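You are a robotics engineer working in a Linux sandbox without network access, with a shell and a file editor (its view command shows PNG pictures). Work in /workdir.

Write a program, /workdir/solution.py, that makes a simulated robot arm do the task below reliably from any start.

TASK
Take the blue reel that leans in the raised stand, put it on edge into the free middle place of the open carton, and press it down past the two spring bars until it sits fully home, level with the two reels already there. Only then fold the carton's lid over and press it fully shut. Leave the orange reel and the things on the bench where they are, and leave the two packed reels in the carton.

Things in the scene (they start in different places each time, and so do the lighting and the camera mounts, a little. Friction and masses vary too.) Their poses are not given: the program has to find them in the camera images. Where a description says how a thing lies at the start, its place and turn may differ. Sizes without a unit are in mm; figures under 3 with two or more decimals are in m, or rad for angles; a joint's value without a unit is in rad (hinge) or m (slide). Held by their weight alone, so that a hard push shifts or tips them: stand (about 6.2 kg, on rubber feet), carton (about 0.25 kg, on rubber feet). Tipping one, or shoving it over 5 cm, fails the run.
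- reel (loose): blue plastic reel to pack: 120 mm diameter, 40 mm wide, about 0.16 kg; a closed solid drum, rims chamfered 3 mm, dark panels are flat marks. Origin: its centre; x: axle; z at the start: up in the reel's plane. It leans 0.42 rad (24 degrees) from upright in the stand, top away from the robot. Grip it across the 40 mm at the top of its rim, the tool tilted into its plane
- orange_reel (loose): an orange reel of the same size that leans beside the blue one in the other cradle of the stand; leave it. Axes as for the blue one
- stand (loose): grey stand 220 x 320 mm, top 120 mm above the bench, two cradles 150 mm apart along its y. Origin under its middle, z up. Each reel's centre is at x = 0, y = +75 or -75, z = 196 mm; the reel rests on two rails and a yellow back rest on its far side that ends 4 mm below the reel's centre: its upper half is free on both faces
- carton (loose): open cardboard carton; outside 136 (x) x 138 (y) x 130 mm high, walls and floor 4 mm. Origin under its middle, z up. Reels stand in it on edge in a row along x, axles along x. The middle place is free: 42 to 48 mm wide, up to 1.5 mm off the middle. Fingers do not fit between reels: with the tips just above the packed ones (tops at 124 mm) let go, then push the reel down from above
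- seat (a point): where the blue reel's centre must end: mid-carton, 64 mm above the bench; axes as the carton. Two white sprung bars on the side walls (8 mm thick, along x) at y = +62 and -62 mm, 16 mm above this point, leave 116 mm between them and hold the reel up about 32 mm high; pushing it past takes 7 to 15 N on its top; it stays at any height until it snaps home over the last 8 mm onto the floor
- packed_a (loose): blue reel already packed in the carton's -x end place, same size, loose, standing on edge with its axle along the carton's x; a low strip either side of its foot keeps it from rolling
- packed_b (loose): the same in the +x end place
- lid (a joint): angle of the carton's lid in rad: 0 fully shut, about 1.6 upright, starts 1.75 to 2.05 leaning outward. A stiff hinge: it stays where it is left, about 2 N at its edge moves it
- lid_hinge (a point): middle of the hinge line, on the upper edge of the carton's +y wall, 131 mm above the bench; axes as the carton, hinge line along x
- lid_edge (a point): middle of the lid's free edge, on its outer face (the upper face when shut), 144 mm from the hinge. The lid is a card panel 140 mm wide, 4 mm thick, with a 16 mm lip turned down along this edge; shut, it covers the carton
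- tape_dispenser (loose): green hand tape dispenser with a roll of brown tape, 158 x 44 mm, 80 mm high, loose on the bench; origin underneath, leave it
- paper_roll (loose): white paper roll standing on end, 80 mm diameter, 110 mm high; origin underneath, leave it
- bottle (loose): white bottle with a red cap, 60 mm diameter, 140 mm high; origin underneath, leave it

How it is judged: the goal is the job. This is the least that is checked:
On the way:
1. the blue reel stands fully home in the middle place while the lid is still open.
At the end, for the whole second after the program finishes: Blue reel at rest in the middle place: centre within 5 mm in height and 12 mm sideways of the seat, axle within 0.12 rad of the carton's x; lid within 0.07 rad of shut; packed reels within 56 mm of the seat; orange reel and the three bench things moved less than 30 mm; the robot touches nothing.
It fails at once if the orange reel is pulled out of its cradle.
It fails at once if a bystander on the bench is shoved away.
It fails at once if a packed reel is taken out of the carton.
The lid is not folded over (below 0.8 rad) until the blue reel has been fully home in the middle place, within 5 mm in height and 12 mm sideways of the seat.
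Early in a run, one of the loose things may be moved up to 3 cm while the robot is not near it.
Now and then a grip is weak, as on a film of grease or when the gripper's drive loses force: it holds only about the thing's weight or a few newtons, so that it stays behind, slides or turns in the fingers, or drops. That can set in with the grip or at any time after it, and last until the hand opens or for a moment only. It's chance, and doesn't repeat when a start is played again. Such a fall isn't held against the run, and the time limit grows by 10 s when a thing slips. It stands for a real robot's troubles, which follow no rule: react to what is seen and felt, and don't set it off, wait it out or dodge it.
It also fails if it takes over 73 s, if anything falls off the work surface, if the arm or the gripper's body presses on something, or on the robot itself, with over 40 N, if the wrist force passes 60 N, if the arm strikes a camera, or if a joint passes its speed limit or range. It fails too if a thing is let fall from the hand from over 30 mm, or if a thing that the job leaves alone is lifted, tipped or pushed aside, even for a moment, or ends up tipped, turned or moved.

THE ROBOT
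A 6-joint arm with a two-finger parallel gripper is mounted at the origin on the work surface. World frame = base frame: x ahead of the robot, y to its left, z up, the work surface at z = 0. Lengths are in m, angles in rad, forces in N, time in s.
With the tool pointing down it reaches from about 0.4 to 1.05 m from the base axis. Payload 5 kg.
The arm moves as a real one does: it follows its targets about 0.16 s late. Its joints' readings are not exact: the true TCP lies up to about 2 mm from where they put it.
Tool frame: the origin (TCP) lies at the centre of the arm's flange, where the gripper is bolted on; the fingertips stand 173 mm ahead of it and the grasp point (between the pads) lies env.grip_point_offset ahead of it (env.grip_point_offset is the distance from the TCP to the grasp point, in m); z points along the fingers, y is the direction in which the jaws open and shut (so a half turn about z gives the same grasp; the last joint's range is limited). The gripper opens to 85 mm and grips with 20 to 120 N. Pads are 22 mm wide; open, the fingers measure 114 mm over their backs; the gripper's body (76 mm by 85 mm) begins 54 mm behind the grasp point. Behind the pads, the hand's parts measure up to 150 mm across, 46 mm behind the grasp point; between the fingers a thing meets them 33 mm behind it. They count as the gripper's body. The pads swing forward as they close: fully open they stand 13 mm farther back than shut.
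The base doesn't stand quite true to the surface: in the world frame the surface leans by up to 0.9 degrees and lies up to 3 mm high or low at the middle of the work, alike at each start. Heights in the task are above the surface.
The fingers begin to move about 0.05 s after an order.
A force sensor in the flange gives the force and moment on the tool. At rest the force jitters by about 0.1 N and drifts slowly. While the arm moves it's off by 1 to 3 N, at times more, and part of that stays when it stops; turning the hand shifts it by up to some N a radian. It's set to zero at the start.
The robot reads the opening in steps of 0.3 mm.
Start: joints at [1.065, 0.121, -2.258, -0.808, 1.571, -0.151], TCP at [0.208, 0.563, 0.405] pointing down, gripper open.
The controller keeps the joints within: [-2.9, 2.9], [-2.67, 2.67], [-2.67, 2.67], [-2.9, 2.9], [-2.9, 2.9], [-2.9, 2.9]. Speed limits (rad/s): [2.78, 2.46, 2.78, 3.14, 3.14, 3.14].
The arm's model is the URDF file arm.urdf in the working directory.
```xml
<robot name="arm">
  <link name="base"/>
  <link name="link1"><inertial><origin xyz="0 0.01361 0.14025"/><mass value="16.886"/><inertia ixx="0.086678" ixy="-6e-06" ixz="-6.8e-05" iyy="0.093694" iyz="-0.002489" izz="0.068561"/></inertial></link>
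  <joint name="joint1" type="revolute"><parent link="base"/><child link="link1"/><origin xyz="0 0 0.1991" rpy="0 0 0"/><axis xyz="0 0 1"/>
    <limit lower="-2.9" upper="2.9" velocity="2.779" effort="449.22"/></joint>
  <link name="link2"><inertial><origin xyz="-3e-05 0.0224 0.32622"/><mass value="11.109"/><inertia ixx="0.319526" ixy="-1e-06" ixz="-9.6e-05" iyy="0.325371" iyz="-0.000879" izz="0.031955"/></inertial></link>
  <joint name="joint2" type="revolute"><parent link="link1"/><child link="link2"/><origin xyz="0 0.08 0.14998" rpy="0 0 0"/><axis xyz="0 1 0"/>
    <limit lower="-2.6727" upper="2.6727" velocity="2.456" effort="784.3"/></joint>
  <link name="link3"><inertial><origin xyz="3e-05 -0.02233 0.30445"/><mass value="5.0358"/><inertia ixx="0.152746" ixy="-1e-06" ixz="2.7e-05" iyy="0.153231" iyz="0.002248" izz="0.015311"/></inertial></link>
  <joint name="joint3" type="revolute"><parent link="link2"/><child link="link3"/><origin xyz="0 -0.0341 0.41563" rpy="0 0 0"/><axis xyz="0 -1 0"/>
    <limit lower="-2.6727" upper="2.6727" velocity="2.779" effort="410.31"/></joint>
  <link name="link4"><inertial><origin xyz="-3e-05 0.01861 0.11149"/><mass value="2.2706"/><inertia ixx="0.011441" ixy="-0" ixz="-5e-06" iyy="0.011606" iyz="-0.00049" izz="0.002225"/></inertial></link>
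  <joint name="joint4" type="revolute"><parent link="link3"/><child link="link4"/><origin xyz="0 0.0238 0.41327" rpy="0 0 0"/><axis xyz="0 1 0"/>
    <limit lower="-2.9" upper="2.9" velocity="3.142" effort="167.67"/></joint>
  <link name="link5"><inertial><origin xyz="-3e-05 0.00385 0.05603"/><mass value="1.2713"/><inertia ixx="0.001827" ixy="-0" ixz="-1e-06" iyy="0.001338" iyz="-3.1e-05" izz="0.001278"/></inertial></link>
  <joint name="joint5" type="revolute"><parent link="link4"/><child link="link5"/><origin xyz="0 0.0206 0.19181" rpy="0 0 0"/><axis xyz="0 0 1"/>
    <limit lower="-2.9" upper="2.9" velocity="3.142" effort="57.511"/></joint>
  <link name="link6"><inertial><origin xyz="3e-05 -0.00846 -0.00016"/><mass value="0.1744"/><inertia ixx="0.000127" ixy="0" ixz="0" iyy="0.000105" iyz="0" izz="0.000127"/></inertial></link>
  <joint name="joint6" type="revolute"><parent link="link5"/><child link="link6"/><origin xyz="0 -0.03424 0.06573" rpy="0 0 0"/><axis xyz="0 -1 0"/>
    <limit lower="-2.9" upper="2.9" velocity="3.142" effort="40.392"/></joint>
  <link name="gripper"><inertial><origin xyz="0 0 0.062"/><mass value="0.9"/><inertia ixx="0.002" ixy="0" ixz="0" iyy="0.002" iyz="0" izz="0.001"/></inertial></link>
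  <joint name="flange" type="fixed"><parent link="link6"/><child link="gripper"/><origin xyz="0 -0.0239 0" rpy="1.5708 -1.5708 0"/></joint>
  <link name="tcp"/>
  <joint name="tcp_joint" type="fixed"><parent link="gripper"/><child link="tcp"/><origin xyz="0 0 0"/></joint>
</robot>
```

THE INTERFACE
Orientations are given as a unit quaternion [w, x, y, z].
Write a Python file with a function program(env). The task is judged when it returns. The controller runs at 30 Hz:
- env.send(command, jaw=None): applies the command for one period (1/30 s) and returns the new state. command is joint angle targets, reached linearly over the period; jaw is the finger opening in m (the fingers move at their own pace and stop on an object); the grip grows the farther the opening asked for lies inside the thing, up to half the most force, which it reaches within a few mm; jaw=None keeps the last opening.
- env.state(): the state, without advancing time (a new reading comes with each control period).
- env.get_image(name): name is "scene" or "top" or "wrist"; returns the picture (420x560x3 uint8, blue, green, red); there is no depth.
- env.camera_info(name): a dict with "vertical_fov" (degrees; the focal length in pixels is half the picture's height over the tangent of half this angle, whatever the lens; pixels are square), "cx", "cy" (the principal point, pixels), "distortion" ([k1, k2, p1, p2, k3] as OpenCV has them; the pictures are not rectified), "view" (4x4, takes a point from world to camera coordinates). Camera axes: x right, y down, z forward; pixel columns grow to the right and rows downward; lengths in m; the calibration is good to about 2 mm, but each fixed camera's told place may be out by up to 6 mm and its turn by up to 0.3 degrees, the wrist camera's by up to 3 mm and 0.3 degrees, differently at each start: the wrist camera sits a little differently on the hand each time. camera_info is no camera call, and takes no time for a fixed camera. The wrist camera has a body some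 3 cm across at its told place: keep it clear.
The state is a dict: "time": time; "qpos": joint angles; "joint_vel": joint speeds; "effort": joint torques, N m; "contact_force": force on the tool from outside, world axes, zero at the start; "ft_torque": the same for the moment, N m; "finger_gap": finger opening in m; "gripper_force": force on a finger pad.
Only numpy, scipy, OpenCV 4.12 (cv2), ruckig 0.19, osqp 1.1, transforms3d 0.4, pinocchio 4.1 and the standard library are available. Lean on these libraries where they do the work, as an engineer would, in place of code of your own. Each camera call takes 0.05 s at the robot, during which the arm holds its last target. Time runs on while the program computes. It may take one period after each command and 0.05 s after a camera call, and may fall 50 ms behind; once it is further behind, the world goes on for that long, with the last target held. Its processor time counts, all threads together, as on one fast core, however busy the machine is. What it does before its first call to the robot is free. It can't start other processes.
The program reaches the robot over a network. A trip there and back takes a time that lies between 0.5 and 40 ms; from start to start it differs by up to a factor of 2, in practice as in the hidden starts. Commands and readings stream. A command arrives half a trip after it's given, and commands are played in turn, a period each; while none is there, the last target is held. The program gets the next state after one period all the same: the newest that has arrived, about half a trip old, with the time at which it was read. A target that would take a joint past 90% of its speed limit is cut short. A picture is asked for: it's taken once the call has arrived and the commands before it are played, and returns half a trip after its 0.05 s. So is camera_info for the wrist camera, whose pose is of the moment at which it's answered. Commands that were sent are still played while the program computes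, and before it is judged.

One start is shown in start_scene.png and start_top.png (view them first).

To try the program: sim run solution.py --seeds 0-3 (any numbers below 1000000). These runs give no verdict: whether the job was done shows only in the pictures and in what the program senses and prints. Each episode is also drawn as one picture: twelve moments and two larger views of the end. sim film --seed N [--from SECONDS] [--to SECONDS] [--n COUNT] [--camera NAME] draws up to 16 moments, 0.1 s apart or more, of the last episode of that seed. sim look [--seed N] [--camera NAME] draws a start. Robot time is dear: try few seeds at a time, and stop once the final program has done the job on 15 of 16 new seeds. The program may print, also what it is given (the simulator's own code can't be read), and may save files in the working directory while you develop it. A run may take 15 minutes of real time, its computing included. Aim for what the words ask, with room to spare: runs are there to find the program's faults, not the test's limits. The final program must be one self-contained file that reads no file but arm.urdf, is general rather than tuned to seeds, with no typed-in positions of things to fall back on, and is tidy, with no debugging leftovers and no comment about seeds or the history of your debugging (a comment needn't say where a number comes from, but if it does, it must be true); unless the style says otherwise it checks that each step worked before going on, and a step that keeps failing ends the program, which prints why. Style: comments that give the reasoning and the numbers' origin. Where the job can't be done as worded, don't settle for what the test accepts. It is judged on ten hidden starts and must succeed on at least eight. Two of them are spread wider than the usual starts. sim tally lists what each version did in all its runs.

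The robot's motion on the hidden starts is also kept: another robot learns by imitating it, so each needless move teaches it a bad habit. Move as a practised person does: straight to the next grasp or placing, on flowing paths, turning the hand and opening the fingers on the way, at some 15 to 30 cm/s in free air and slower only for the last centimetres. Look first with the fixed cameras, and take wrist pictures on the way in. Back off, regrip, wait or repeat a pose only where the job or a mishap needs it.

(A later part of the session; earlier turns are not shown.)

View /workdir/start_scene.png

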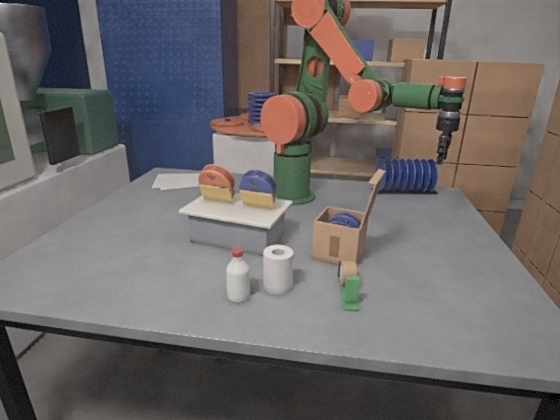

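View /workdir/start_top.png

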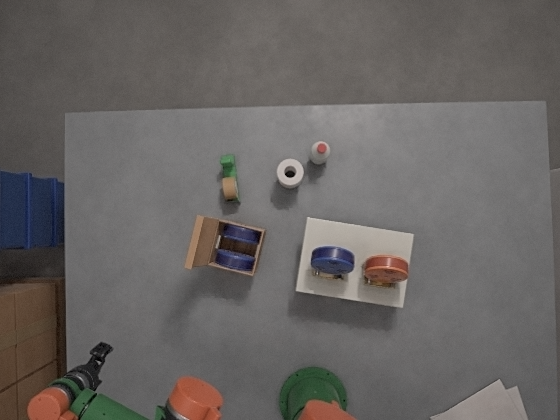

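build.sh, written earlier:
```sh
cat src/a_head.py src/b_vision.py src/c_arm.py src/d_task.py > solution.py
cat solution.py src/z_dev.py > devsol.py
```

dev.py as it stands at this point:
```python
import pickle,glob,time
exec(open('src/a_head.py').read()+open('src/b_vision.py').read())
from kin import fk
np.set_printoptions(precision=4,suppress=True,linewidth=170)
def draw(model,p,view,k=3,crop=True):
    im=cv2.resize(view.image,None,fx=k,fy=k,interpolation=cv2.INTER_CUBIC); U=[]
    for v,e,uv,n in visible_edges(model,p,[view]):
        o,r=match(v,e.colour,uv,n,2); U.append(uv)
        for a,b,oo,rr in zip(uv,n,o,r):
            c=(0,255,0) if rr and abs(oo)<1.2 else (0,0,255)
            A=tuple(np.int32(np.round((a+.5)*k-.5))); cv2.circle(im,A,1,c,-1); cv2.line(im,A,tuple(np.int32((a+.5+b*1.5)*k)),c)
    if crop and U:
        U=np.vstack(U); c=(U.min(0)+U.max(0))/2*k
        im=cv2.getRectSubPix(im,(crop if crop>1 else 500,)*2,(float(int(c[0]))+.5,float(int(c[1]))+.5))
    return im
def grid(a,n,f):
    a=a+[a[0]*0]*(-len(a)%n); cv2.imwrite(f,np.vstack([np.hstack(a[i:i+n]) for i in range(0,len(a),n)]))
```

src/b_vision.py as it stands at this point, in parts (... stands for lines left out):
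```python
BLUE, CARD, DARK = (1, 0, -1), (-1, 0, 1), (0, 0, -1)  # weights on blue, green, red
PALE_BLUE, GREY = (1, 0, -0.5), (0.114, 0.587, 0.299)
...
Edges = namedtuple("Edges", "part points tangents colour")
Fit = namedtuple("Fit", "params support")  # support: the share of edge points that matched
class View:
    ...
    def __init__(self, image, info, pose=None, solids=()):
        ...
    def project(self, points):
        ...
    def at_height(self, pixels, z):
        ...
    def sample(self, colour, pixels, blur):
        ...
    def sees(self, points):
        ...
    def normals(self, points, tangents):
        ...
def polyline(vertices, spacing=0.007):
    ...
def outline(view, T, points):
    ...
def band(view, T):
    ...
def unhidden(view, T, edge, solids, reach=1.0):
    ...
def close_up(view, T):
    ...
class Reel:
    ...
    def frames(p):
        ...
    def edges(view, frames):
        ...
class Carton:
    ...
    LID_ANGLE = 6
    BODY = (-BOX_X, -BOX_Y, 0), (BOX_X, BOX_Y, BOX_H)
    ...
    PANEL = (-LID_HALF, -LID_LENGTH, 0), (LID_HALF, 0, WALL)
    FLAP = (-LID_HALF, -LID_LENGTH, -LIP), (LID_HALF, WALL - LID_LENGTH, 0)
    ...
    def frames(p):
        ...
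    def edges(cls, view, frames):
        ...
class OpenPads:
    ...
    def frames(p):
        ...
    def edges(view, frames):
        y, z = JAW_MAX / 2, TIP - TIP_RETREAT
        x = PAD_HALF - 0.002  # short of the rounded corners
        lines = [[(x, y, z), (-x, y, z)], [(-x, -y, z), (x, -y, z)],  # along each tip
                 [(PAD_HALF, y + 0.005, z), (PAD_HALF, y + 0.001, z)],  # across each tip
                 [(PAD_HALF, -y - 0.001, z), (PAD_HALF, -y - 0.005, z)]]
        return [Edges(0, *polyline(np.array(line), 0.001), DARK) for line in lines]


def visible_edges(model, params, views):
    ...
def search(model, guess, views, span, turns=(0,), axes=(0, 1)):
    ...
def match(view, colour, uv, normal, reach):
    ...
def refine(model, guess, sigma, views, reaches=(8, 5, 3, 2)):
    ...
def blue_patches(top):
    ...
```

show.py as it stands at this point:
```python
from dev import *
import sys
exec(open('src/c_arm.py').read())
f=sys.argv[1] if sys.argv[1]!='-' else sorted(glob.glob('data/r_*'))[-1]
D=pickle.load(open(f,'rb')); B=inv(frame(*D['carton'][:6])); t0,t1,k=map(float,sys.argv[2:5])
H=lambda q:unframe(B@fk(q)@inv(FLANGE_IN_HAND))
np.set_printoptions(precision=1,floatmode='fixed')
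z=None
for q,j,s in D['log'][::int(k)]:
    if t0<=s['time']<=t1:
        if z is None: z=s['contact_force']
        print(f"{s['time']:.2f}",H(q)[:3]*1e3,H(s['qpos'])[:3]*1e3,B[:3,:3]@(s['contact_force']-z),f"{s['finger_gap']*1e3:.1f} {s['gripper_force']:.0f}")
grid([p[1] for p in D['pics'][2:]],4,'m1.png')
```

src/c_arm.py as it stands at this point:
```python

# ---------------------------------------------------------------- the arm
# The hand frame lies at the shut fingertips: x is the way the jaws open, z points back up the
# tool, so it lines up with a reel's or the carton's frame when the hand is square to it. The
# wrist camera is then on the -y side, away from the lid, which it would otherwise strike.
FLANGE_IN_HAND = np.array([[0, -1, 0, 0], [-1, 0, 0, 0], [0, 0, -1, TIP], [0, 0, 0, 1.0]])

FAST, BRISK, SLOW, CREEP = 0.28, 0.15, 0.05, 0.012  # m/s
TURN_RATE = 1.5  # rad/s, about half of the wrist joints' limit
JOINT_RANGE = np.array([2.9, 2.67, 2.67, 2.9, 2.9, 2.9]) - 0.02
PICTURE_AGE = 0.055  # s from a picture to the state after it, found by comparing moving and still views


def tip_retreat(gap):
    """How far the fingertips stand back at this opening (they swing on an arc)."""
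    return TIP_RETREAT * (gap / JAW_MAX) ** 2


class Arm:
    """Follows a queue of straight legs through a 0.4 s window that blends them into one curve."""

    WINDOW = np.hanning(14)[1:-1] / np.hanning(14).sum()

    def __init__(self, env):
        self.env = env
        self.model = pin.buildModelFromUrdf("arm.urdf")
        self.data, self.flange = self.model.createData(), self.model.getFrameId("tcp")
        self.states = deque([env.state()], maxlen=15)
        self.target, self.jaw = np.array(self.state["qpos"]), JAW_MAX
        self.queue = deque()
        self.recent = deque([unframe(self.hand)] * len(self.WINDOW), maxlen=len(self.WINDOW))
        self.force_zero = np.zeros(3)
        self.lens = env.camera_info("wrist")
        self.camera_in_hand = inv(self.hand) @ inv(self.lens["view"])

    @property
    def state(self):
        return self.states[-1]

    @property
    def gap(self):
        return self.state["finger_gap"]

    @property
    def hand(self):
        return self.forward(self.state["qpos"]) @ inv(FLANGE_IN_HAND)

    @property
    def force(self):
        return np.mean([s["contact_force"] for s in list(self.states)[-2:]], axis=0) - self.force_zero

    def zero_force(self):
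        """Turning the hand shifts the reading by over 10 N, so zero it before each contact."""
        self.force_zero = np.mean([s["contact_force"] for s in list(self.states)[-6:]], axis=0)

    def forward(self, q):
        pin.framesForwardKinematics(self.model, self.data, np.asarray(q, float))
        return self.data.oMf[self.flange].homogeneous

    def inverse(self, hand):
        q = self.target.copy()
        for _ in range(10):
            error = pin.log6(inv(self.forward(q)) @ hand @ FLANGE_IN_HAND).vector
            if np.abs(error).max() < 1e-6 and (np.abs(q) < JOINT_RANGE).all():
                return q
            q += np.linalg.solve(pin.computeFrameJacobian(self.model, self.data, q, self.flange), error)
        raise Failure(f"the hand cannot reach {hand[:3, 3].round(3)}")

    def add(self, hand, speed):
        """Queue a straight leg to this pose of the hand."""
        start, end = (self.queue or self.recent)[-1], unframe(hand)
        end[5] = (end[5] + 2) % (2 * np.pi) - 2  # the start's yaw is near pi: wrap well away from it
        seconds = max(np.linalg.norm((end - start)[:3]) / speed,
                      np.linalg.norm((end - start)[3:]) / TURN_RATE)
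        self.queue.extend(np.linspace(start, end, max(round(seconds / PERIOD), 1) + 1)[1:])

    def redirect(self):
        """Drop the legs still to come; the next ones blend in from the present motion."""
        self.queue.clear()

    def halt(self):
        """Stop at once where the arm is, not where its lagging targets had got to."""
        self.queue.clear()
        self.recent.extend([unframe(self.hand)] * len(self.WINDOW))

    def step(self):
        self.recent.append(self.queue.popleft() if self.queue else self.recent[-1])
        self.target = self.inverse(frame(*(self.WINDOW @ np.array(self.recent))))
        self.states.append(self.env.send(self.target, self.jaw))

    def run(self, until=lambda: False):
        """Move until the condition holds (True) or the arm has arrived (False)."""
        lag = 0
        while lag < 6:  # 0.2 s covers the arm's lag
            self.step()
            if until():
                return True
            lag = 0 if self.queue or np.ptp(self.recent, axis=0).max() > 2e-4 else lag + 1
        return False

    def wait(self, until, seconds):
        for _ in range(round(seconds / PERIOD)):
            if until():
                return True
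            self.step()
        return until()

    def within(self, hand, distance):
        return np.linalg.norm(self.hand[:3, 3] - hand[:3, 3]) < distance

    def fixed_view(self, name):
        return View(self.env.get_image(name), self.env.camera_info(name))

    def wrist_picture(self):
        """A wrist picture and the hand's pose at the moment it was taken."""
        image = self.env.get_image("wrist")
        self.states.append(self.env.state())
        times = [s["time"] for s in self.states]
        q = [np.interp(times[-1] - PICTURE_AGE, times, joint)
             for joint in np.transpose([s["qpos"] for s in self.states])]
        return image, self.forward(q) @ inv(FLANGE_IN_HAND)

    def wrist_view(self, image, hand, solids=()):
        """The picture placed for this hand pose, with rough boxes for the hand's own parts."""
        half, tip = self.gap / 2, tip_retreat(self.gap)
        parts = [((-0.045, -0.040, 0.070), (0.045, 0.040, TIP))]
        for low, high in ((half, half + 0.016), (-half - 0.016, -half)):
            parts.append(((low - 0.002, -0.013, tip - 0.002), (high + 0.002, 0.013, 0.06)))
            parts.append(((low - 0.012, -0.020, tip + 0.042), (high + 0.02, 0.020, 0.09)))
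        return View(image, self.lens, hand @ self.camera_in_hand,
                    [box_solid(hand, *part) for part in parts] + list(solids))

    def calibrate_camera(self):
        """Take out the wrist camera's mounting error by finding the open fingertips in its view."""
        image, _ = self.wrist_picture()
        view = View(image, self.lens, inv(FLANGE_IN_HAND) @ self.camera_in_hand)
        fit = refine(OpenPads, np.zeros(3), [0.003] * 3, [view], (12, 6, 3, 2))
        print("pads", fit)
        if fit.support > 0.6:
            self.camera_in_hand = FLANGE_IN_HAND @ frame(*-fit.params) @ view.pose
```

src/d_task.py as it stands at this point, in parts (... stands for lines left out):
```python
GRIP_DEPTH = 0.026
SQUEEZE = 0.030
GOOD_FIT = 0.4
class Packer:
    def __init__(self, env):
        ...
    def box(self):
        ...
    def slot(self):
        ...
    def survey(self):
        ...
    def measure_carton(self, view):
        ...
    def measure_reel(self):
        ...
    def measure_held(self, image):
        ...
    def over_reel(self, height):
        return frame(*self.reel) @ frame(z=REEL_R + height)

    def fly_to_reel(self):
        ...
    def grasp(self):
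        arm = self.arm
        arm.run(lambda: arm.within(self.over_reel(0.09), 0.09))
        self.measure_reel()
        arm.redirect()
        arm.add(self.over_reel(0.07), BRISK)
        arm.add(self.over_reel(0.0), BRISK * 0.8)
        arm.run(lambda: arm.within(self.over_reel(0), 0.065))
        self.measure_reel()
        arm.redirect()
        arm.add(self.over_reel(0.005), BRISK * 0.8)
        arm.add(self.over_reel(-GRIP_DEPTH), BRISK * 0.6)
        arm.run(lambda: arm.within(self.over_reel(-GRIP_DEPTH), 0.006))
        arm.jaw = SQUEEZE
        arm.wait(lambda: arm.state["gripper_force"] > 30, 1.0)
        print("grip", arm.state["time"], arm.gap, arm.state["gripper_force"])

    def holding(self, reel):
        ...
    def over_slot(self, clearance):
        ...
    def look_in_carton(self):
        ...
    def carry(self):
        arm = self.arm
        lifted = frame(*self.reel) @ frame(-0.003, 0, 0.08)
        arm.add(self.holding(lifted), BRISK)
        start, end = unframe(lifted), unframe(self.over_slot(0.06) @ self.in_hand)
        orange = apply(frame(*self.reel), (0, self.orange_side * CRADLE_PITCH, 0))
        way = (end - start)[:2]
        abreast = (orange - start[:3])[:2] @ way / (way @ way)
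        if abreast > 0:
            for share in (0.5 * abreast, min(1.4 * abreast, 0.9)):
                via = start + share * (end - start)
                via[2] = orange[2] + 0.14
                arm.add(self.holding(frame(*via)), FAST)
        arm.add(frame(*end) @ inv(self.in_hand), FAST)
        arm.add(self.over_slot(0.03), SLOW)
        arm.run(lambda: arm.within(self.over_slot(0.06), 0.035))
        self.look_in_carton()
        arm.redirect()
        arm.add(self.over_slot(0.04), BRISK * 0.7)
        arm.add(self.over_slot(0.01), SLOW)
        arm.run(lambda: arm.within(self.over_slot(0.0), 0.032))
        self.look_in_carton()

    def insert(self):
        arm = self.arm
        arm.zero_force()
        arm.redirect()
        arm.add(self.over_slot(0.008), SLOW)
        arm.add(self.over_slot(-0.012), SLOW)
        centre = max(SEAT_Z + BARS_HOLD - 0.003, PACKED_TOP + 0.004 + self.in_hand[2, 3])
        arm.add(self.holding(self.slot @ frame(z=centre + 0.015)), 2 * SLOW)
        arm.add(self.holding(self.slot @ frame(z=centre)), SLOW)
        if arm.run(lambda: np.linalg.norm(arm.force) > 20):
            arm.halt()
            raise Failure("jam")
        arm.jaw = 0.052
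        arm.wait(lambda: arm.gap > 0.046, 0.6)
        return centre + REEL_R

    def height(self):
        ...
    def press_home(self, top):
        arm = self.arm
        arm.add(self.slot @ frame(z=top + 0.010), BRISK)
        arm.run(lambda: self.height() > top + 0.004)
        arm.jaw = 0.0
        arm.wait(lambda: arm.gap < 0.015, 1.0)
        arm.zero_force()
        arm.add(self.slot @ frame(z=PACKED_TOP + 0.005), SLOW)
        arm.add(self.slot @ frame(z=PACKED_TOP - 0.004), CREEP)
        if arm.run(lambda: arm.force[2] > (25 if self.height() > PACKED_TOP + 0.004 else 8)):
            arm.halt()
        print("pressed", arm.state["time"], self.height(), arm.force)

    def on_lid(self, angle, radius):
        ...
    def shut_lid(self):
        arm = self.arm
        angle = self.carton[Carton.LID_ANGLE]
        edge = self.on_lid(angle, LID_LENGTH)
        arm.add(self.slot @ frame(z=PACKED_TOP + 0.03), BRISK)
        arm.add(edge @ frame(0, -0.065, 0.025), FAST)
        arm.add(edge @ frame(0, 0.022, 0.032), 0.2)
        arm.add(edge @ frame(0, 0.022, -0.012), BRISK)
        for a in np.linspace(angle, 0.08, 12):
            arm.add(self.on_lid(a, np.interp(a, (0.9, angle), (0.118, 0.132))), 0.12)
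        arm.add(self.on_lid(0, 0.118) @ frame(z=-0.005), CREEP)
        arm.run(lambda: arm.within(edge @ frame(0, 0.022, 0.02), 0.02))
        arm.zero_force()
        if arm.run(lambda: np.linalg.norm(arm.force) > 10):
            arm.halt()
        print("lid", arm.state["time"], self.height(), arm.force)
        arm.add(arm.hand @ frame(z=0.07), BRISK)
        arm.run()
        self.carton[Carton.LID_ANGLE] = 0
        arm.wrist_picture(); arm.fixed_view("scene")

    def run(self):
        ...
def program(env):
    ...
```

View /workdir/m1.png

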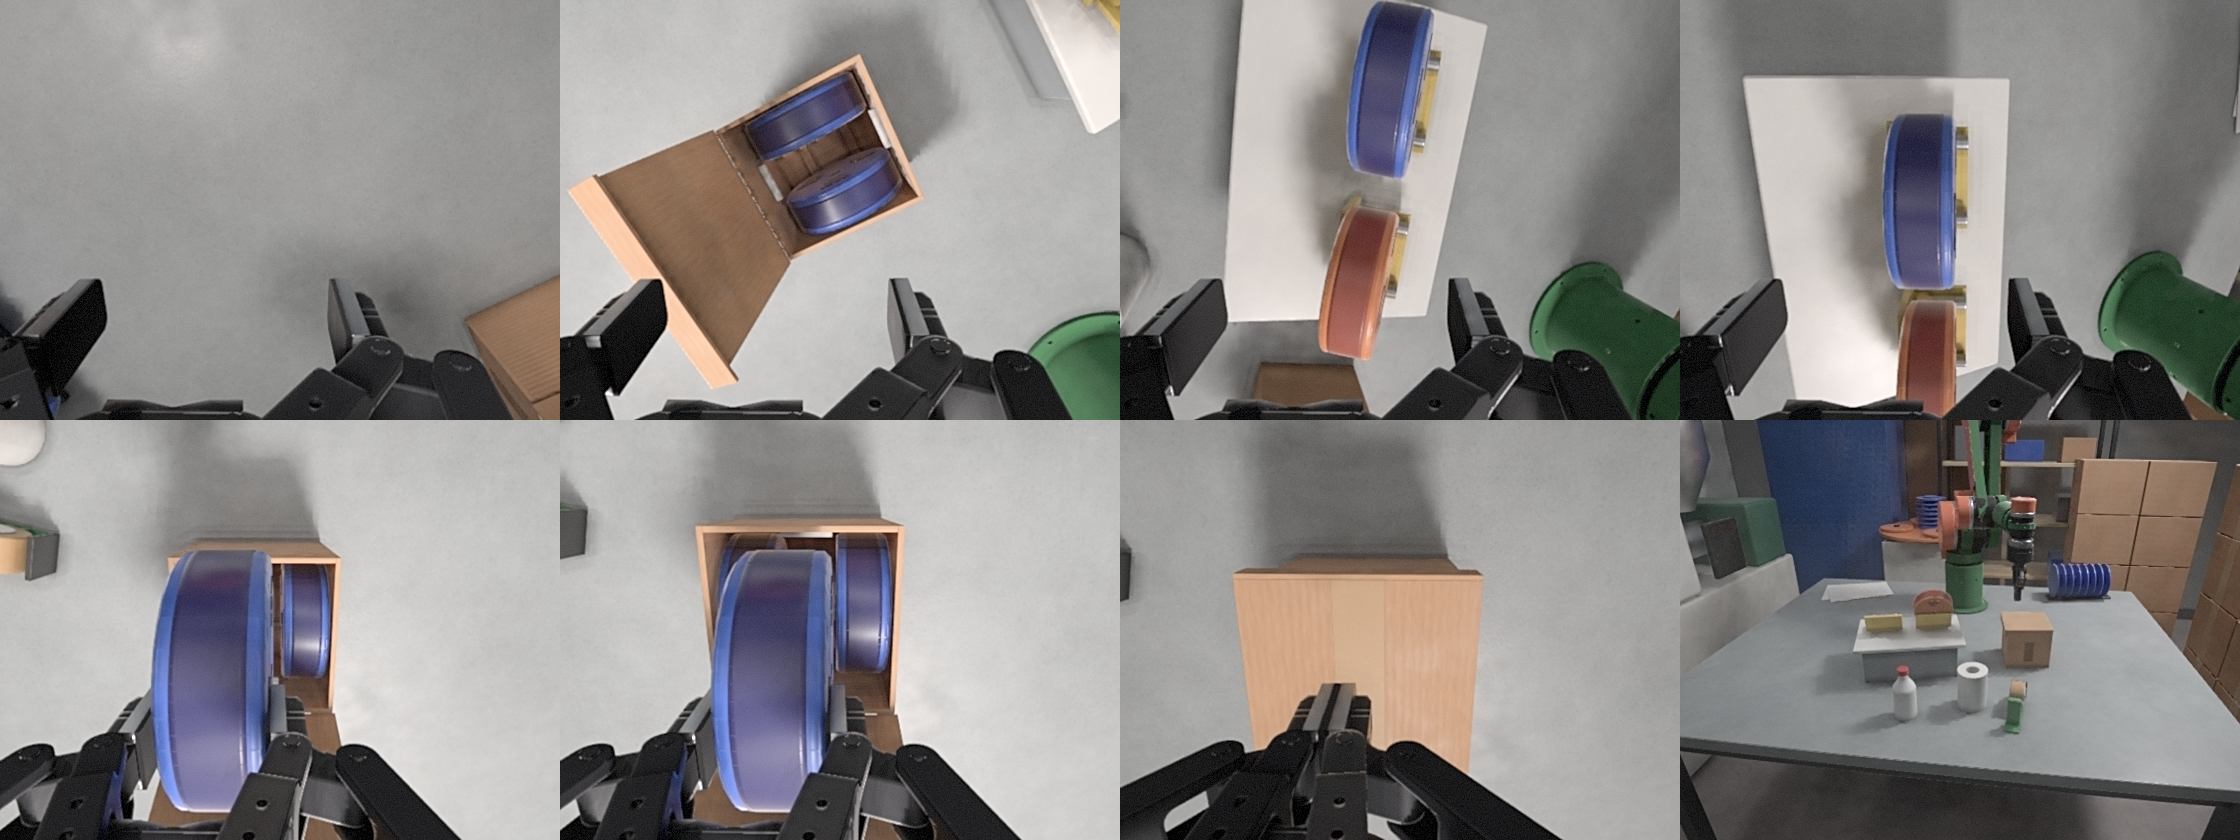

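```bash
cd /workdir; python - <<'E'
s=open('src/b_vision.py').read()
s=s.replace('''        y, z = JAW_MAX / 2, TIP - TIP_RETREAT
        x = PAD_HALF - 0.002  # short of the rounded corners
''','''        y, z, side = JAW_MAX / 2, TIP - TIP_RETREAT - 0.0023, PAD_HALF - 0.002
        x = side - 0.002  # short of the rounded corners
''').replace("[(PAD_HALF, y + 0.005, z), (PAD_HALF, y + 0.001, z)]","[(side, y + 0.005, z), (side, y + 0.001, z)]").replace("[(PAD_HALF, -y - 0.001, z), (PAD_HALF, -y - 0.005, z)]","[(side, -y - 0.001, z), (side, -y - 0.005, z)]")
open('src/b_vision.py','w').write(s)
s=open('src/c_arm.py').read()
s=s.replace("0.28, 0.15, 0.05, 0.012","0.28, 0.15, 0.05, 0.008")
s=s.replace("self.recent.extend([unframe(self.hand)]","self.recent.extend([unframe(self.hand @ frame(z=0.002))]")
open('src/c_arm.py','w').write(s)
s=open('src/d_task.py').read()
s=s.replace("frame(z=REEL_R + height)","frame(-0.0015, 0, REEL_R + height)")
s=s.replace('''arm.gap, arm.state["gripper_force"])
''','''arm.gap, arm.state["gripper_force"])
        self.measure_held(arm.wrist_picture()[0])
''')
s=s.replace('''        arm.run(lambda: arm.within(self.over_slot(0.06), 0.035))
''','''        arm.run(lambda: arm.within(self.holding(lifted), 0.05))
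        self.measure_held(arm.wrist_picture()[0])
        arm.run(lambda: arm.within(self.over_slot(0.06), 0.035) or arm.gap < 0.035)
        if arm.gap < 0.035:
            arm.redirect(); arm.run(); arm.wrist_picture(); arm.fixed_view("top"); arm.fixed_view("scene")
            raise Failure("lost")
''')
s=s.replace("arm.jaw = 0.052","arm.jaw = 0.056").replace("frame(z=top + 0.010), BRISK)","frame(z=top + 0.008), 2 * SLOW)")
s=s.replace("PACKED_TOP + 0.004 else 8","PACKED_TOP + 0.004 else 5").replace("np.linalg.norm(arm.force) > 10","np.linalg.norm(arm.force) > 7")
s=s.replace("np.linspace(angle, 0.08, 12)","np.linspace(angle, 0.03, 16)").replace("(0.118, 0.132))), 0.12)","(0.118, 0.132))), np.interp(a, (0, 0.4), (0.04, 0.15)))")
open('src/d_task.py','w').write(s)
E
sh build.sh; sim run devsol.py --seeds 1-8 | sed 's/Fit(params=array//g'
```

```text
seed 1: ran (19.82 s, 0.19 s of it while the program computed)
  peaks (forces smoothed over 0.04 s; joint_speed as a share of its limit): {'wrist_N': 21.93, 'joint_speed': 0.24}
  printed:
    survey ([ 0.5546,  0.2917, -0.0017,  0.    ,  0.    , -0.1356,  1.8245, -0.0425,  0.0425]), support=0.5664556962025317) ([ 0.5498, -0.0769,  0.196 ,  0.    ,  0.42  , -0.102 ]), support=0.75)
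    pads ([-0.0004, -0.0014,  0.    ]), support=0.9444444444444444)
    carton 2.2667 ([ 0.5555,  0.2877, -0.0031, -0.0003,  0.0006, -0.1173,  1.8717, -0.0427,  0.0417]), support=0.8901960784313725)
    reel 3.4583 ([ 0.5525, -0.0854,  0.1925,  0.    ,  0.4233, -0.1353]), support=0.7160493827160493)
    reel 4.05 ([ 0.5523, -0.0816,  0.192 ,  0.    ,  0.4236, -0.1254]), support=0.5789473684210527)
    grip 5.25 0.039058 61.19723492394769
    held 5.3167 ([ 0.0006, -0.0009, -0.0309,  0.    , -0.0004,  0.0003]), support=0.3877551020408163)
    held 5.9417 ([ 0.0003, -0.0036, -0.0318,  0.    , -0.0001, -0.0003]), support=0.39215686274509803)
    held 7.5333 ([-0.0001, -0.0036, -0.0315,  0.    ,  0.0003, -0.001 ]), support=0.7843137254901961)
    carton 7.5333 ([ 0.5559,  0.2872, -0.0038, -0.0007,  0.001 , -0.1126,  1.8717, -0.0426,  0.0417]), support=0.8727272727272727)
    held 8.2 ([ 0.0002, -0.0038, -0.0333,  0.    ,  0.    ,  0.0003]), support=0.7450980392156863)
    carton 8.2 ([ 0.5565,  0.2898, -0.0029,  0.0029,  0.0008, -0.1156,  1.8717, -0.0427,  0.0417]), support=0.6684210526315789)
    pressed 13.0 0.12364746466827362 [-0.0298  0.5716  9.0156]
    lid 17.3333 0.13455013572855393 [-2.7967 -1.5974  9.6189]
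    data/r_1799216781.734.pkl
seed 2: ran (19.77 s, 0.07 s of it while the program computed)
  peaks (forces smoothed over 0.04 s; joint_speed as a share of its limit): {'wrist_N': 26.44, 'joint_speed': 0.26}
  printed:
    survey ([ 0.4841,  0.3094, -0.0003,  0.    ,  0.    , -0.0486,  1.9031, -0.0425,  0.0425]), support=0.7929936305732485) ([ 0.5201, -0.0993,  0.196 ,  0.    ,  0.42  ,  0.1361]), support=0.796875)
    pads ([-0.0014,  0.0011,  0.0012]), support=0.8611111111111112)
    carton 2.0083 ([ 0.4752,  0.3039, -0.0039, -0.0007, -0.0009, -0.0436,  1.966 , -0.0422,  0.0423]), support=0.8262548262548263)
    reel 3.3 ([ 0.5105, -0.0998,  0.1913,  0.    ,  0.4221,  0.1285]), support=0.8)
    reel 3.9333 ([ 0.5105, -0.0979,  0.1929,  0.    ,  0.4286,  0.1225]), support=0.7894736842105263)
    grip 5.1 0.039058 61.85421521156968
    held 5.1667 ([ 0.0007, -0.0011, -0.0333,  0.    , -0.0007, -0.0002]), support=0.74)
    held 5.7917 ([ 0.0007, -0.0007, -0.0328,  0.    , -0.0005, -0.0009]), support=0.8367346938775511)
    held 7.4833 ([ 0.0006, -0.001 , -0.0324,  0.    , -0.0005, -0.0005]), support=0.7959183673469388)
    carton 7.4833 ([ 0.476 ,  0.3037, -0.0037, -0.002 , -0.0003, -0.0495,  1.966 , -0.0422,  0.0423]), support=0.908256880733945)
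    held 8.15 ([ 0.0005, -0.0011, -0.0313,  0.    , -0.0005, -0.0002]), support=0.673469387755102)
    carton 8.15 ([ 0.4763,  0.3044, -0.0039, -0.0045, -0.0003, -0.0472,  1.966 , -0.0421,  0.0423]), support=0.8497409326424871)
    pressed 12.9833 0.12411822847215304 [-0.0008 -1.3719  6.6115]
    lid 17.35 0.13509178030497754 [-3.3895 -1.371  13.3668]
    data/r_1799216779.036.pkl
seed 3: ran (19.56 s, 0.11 s of it while the program computed)
  peaks (forces smoothed over 0.04 s; joint_speed as a share of its limit): {'wrist_N': 23.69, 'joint_speed': 0.27}
  printed:
    survey ([ 0.4538,  0.2897, -0.0015,  0.    ,  0.    ,  0.133 ,  2.0478, -0.0425,  0.0425]), support=0.6198083067092651) ([ 0.4371, -0.075 ,  0.196 ,  0.    ,  0.42  ,  0.2984]), support=0.6875)
    pads ([ 0.0009,  0.0007, -0.0007]), support=0.9444444444444444)
    carton 2.0083 ([ 0.4515,  0.2912, -0.0034, -0.0002,  0.0001,  0.1512,  2.0466, -0.0414,  0.0431]), support=0.856)
    reel 3.075 ([ 0.4339, -0.0723,  0.1914,  0.    ,  0.421 ,  0.2909]), support=0.8314606741573034)
    reel 3.6667 ([ 0.4341, -0.0686,  0.1907,  0.    ,  0.4158,  0.2799]), support=0.5405405405405406)
    grip 4.8667 0.039058 60.99510507658124
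    held 4.925 ([ 0.0003, -0.0017, -0.033 ,  0.    ,  0.0006,  0.0004]), support=0.5918367346938775)
    held 5.5583 ([ 0.0006, -0.0015, -0.0324,  0.    , -0.0003, -0.0007]), support=0.6530612244897959)
    held 7.05 ([ 0.0004, -0.0026, -0.0315,  0.    , -0.    ,  0.0004]), support=0.5510204081632653)
    carton 7.05 ([ 0.453 ,  0.2885, -0.0026, -0.0008,  0.0005,  0.1476,  2.0466, -0.0411,  0.0431]), support=0.8484848484848485)
    held 7.7083 ([ 0.0005, -0.002 , -0.032 ,  0.    ,  0.    , -0.0004]), support=0.673469387755102)
    carton 7.7083 ([ 0.4533,  0.2894, -0.0025, -0.0028,  0.0007,  0.1447,  2.0466, -0.0413,  0.0431]), support=0.7566137566137566)
    pressed 12.575 0.12352820374139949 [-0.1917  0.5216  5.5802]
    lid 17.1417 0.1339327274306742 [-1.0604 -2.0959 12.2562]
    data/r_1799216774.868.pkl
seed 4: ran (21.32 s)
  peaks (forces smoothed over 0.04 s; joint_speed as a share of its limit): {'wrist_N': 21.04, 'joint_speed': 0.23}
  printed:
    survey ([ 0.5623,  0.2754,  0.002 ,  0.    ,  0.    ,  0.2785,  2.0399, -0.0425,  0.0425]), support=0.7356687898089171) ([ 0.5677, -0.2541,  0.196 ,  0.    ,  0.42  , -0.1329]), support=0.640625)
    pads ([0.001 , 0.0006, 0.0029]), support=0.9166666666666666)
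    carton 2.1917 ([ 0.5617,  0.2768, -0.0043, -0.0001,  0.0005,  0.2993,  2.021 , -0.0429,  0.042 ]), support=0.8414634146341463)
    reel 3.9583 ([ 0.5813, -0.2424,  0.1918,  0.    ,  0.4211, -0.2853]), support=0.3020833333333333)
    reel 4.55 ([ 0.5834, -0.2344,  0.1923,  0.    ,  0.4204, -0.3358]), support=0.30158730158730157)
    grip 5.6833 0.044354000000000005 52.16364329215139
    held 5.75 ([-0.001 ,  0.0232, -0.0355,  0.    ,  0.0001, -0.0002]), support=0.23076923076923078)
    held 6.375 ([-0.0008,  0.024 , -0.0369,  0.    , -0.0001, -0.0002]), support=0.16666666666666666)
    held 8.7 ([-0.0012,  0.0195, -0.037 ,  0.    , -0.0001, -0.0003]), support=0.16666666666666666)
    carton 8.7 ([ 0.5633,  0.2742, -0.0021, -0.0013,  0.0009,  0.2957,  2.021 , -0.0427,  0.042 ]), support=0.9150943396226415)
    held 9.3333 ([-0.0006,  0.0243, -0.0278,  0.    , -0.    , -0.0002]), support=0.02631578947368421)
    carton 9.3333 ([ 0.5636,  0.2751, -0.0028, -0.0046,  0.0009,  0.2966,  2.021 , -0.043 ,  0.042 ]), support=0.8134715025906736)
    pressed 14.3667 0.12202748643589113 [-0.8028 -0.1912  8.9139]
    lid 18.9 0.13421810802945364 [-2.4994 -0.625  11.2107]
    data/r_1799216782.347.pkl
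seed 5: ran (20.0 s, 0.06 s of it while the program computed)
  peaks (forces smoothed over 0.04 s; joint_speed as a share of its limit): {'wrist_N': 21.17, 'joint_speed': 0.3}
  printed:
    survey ([ 0.5479,  0.1969,  0.0008,  0.    ,  0.    ,  0.2381,  1.8675, -0.0425,  0.0425]), support=0.6709677419354839) ([ 0.6565, -0.1355,  0.196 ,  0.    ,  0.42  , -0.6118]), support=0.5692307692307692)
    pads ([0.0027, 0.0012, 0.0022]), support=0.9444444444444444)
    carton 2.3917 ([ 0.544 ,  0.1996, -0.0027, -0.0002,  0.0004,  0.2453,  1.8517, -0.0418,  0.043 ]), support=0.8381742738589212)
    reel 3.65 ([ 0.6598, -0.1352,  0.1927,  0.    ,  0.42  , -0.4241]), support=0.75)
    reel 4.2417 ([ 0.66  , -0.1336,  0.1926,  0.    ,  0.4201, -0.4155]), support=0.6428571428571429)
    grip 5.475 0.039058 61.5860383445397
    held 5.5333 ([ 0.0008, -0.0015, -0.0367,  0.    , -0.0006, -0.0002]), support=0.5102040816326531)
    held 6.1667 ([ 0.0006, -0.0022, -0.0365,  0.    , -0.0006, -0.0006]), support=0.5510204081632653)
    held 7.825 ([ 0.0001, -0.0019, -0.0364,  0.    , -0.0001, -0.0006]), support=0.7142857142857143)
    carton 7.825 ([ 0.545 ,  0.1974, -0.0033, -0.0009,  0.0008,  0.2406,  1.8517, -0.0416,  0.043 ]), support=0.7924528301886793)
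    held 8.45 ([ 0.0001, -0.0026, -0.0366,  0.    , -0.0004, -0.0009]), support=0.6530612244897959)
    carton 8.45 ([ 0.5448,  0.1997, -0.0018,  0.002 ,  0.0007,  0.2386,  1.8517, -0.0417,  0.043 ]), support=0.8253968253968254)
    pressed 13.25 0.12361306617028449 [-0.3945 -0.7829  7.7487]
    lid 17.5833 0.13427189867993278 [-1.9857 -0.2953  9.9729]
    data/r_1799216832.875.pkl
seed 6: ran (19.07 s, 0.16 s of it while the program computed)
  peaks (forces smoothed over 0.04 s; joint_speed as a share of its limit): {'wrist_N': 23.23, 'joint_speed': 0.27}
  printed:
    survey ([ 0.502 ,  0.2699, -0.0014,  0.    ,  0.    ,  0.203 ,  1.8166, -0.0425,  0.0425]), support=0.7806451612903226) ([ 0.4853, -0.0263,  0.196 ,  0.    ,  0.42  , -0.0226]), support=0.796875)
    pads ([ 0.0005,  0.0014, -0.0014]), support=0.9444444444444444)
    carton 2.1417 ([ 0.5005,  0.2742, -0.003 , -0.    ,  0.0012,  0.2036,  1.8226, -0.0419,  0.0434]), support=0.8616600790513834)
    reel 3.125 ([ 0.4845, -0.0251,  0.1918,  0.    ,  0.4253, -0.0314]), support=0.8)
    reel 3.7167 ([ 0.4843, -0.0198,  0.1894,  0.    ,  0.4241, -0.0131]), support=0.5466666666666666)
    grip 4.9167 0.039058 60.6851562754855
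    held 4.975 ([ 0.0012,  0.0002, -0.0326,  0.    ,  0.0001,  0.0005]), support=0.46938775510204084)
    held 5.575 ([ 0.0014, -0.001 , -0.035 ,  0.    ,  0.0003,  0.0008]), support=0.5102040816326531)
    held 6.9333 ([ 0.0002, -0.0041, -0.0331,  0.    , -0.0003,  0.0004]), support=0.6078431372549019)
    carton 6.9333 ([ 0.5015,  0.2714, -0.0044, -0.0007,  0.0015,  0.1986,  1.8226, -0.0417,  0.0434]), support=0.7884615384615384)
    held 7.5917 ([ 0.0004, -0.0039, -0.0342,  0.    , -0.0007,  0.0002]), support=0.6274509803921569)
    carton 7.5917 ([ 0.5018,  0.2729, -0.0029,  0.0003,  0.0016,  0.2076,  1.8226, -0.0419,  0.0434]), support=0.7357512953367875)
    pressed 12.3583 0.12399752558438658 [ 0.1199 -0.8487  9.7411]
    lid 16.6583 0.1346496148611181 [-2.2228 -0.6046 11.3415]
    data/r_1799216834.353.pkl
seed 7: ran (21.57 s, 0.13 s of it while the program computed)
  peaks (forces smoothed over 0.04 s; joint_speed as a share of its limit): {'wrist_N': 24.43, 'joint_speed': 0.27}
  printed:
    survey ([ 0.5029,  0.2845, -0.0007,  0.    ,  0.    ,  0.0027,  1.8224, -0.0425,  0.0425]), support=0.5955414012738853) ([ 0.5065, -0.3507,  0.196 ,  0.    ,  0.42  , -0.0569]), support=0.765625)
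    pads ([ 0.0005, -0.0002, -0.    ]), support=0.9444444444444444)
    carton 2.1083 ([ 0.5017,  0.2829, -0.0039, -0.0003,  0.0011,  0.0129,  1.8341, -0.0426,  0.0429]), support=0.89453125)
    reel 4.2333 ([ 0.5046, -0.3463,  0.1938,  0.    ,  0.4198, -0.0806]), support=0.7613636363636364)
    reel 4.825 ([ 0.5048, -0.3467,  0.1931,  0.    ,  0.4153, -0.1049]), support=0.5194805194805194)
    grip 6.025 0.039058 59.90674839486019
    held 6.0833 ([ 0.0007,  0.0001, -0.0304,  0.    ,  0.0004,  0.0003]), support=0.6122448979591837)
    held 6.6833 ([ 0.001 , -0.0002, -0.0317,  0.    ,  0.0006,  0.0001]), support=0.6326530612244898)
    held 9.35 ([ 0.0014, -0.0006, -0.0349,  0.    , -0.    , -0.0002]), support=0.5306122448979592)
    carton 9.35 ([ 0.5032,  0.2823, -0.0047, -0.0009,  0.0016,  0.0094,  1.8341, -0.0425,  0.0429]), support=0.8)
    held 9.9833 ([ 0.0013, -0.0003, -0.0345,  0.    ,  0.0006,  0.0001]), support=0.5510204081632653)
    carton 9.9833 ([ 0.5036,  0.2821, -0.0025, -0.0004,  0.0014,  0.0026,  1.8341, -0.0423,  0.0429]), support=0.7210526315789474)
    pressed 14.7167 0.12363818419684515 [-0.1067 -0.6021  6.0316]
    lid 19.0833 0.13406146228895954 [-3.2492 -1.5083 13.2377]
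    data/r_1799216842.682.pkl
seed 8: ran (20.57 s, 0.1 s of it while the program computed)
  peaks (forces smoothed over 0.04 s; joint_speed as a share of its limit): {'wrist_N': 25.82, 'joint_speed': 0.34}
  printed:
    survey ([ 0.3937,  0.3027, -0.0042,  0.    ,  0.    ,  0.1855,  1.819 , -0.0425,  0.0425]), support=0.7211538461538461) ([ 0.5513, -0.163 ,  0.196 ,  0.    ,  0.42  ,  0.5359]), support=0.78125)
    pads ([ 0.0001, -0.0004,  0.    ]), support=0.9444444444444444)
    carton 1.8667 ([ 0.3909,  0.3021, -0.0029, -0.0003,  0.001 ,  0.1881,  1.8199, -0.0427,  0.0428]), support=0.823076923076923)
    reel 3.425 ([ 0.5498, -0.1615,  0.1894,  0.    ,  0.4111,  0.5324]), support=0.6195652173913043)
    reel 4.0167 ([ 0.5488, -0.1597,  0.1864,  0.    ,  0.4054,  0.5075]), support=0.5569620253164557)
    grip 5.2167 0.039389 58.87036400148645
    held 5.275 ([-0.0008, -0.0003, -0.0232,  0.    , -0.0002, -0.0004]), support=0.625)
    held 5.8417 ([-0.0012, -0.0009, -0.0216,  0.    , -0.0002, -0.0003]), support=0.4791666666666667)
    held 7.9333 ([-0.001 , -0.0005, -0.0217,  0.    , -0.    ,  0.0006]), support=0.4583333333333333)
    carton 7.9333 ([ 0.3918,  0.3014, -0.0032, -0.0006,  0.0012,  0.1842,  1.8199, -0.0427,  0.0428]), support=0.7053571428571429)
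    held 8.5917 ([-0.0014, -0.0008, -0.0176,  0.    ,  0.0002,  0.0004]), support=0.44680851063829785)
    carton 8.5917 ([ 0.392 ,  0.3028, -0.003 , -0.0011,  0.001 ,  0.186 ,  1.8199, -0.0428,  0.0428]), support=0.7621621621621621)
    pressed 13.8583 0.12391827595895295 [-0.2278  1.2956  7.9317]
    lid 18.1583 0.1345541255283522 [-0.4241 -0.9272  7.6445]
    data/r_1799216845.037.pkl
seed 1 drawn, picture: /workdir/pics/film_15_1.png
seed 2 drawn, picture: /workdir/pics/film_15_2.png
seed 3 drawn, picture: /workdir/pics/film_15_3.png
seed 4 drawn, picture: /workdir/pics/film_15_4.png
seed 5 drawn, picture: /workdir/pics/film_15_5.png
seed 6 drawn, picture: /workdir/pics/film_15_6.png
seed 7 drawn, picture: /workdir/pics/film_15_7.png
seed 8 drawn, picture: /workdir/pics/film_15_8.png
8 run
```

```bash
cd /workdir; python - <<'E'
from dev import *
a=[]
for f in ('782.347','845.037','781.734'):
    D=pickle.load(open(f'data/r_1799216{f}.pkl','rb'))
    a+=[D['pics'][i][1] for i in (0,4,5,6)]
grid(a,4,'m1.png')
E
```

View /workdir/m1.png

View /workdir/pics/film_15_4.png

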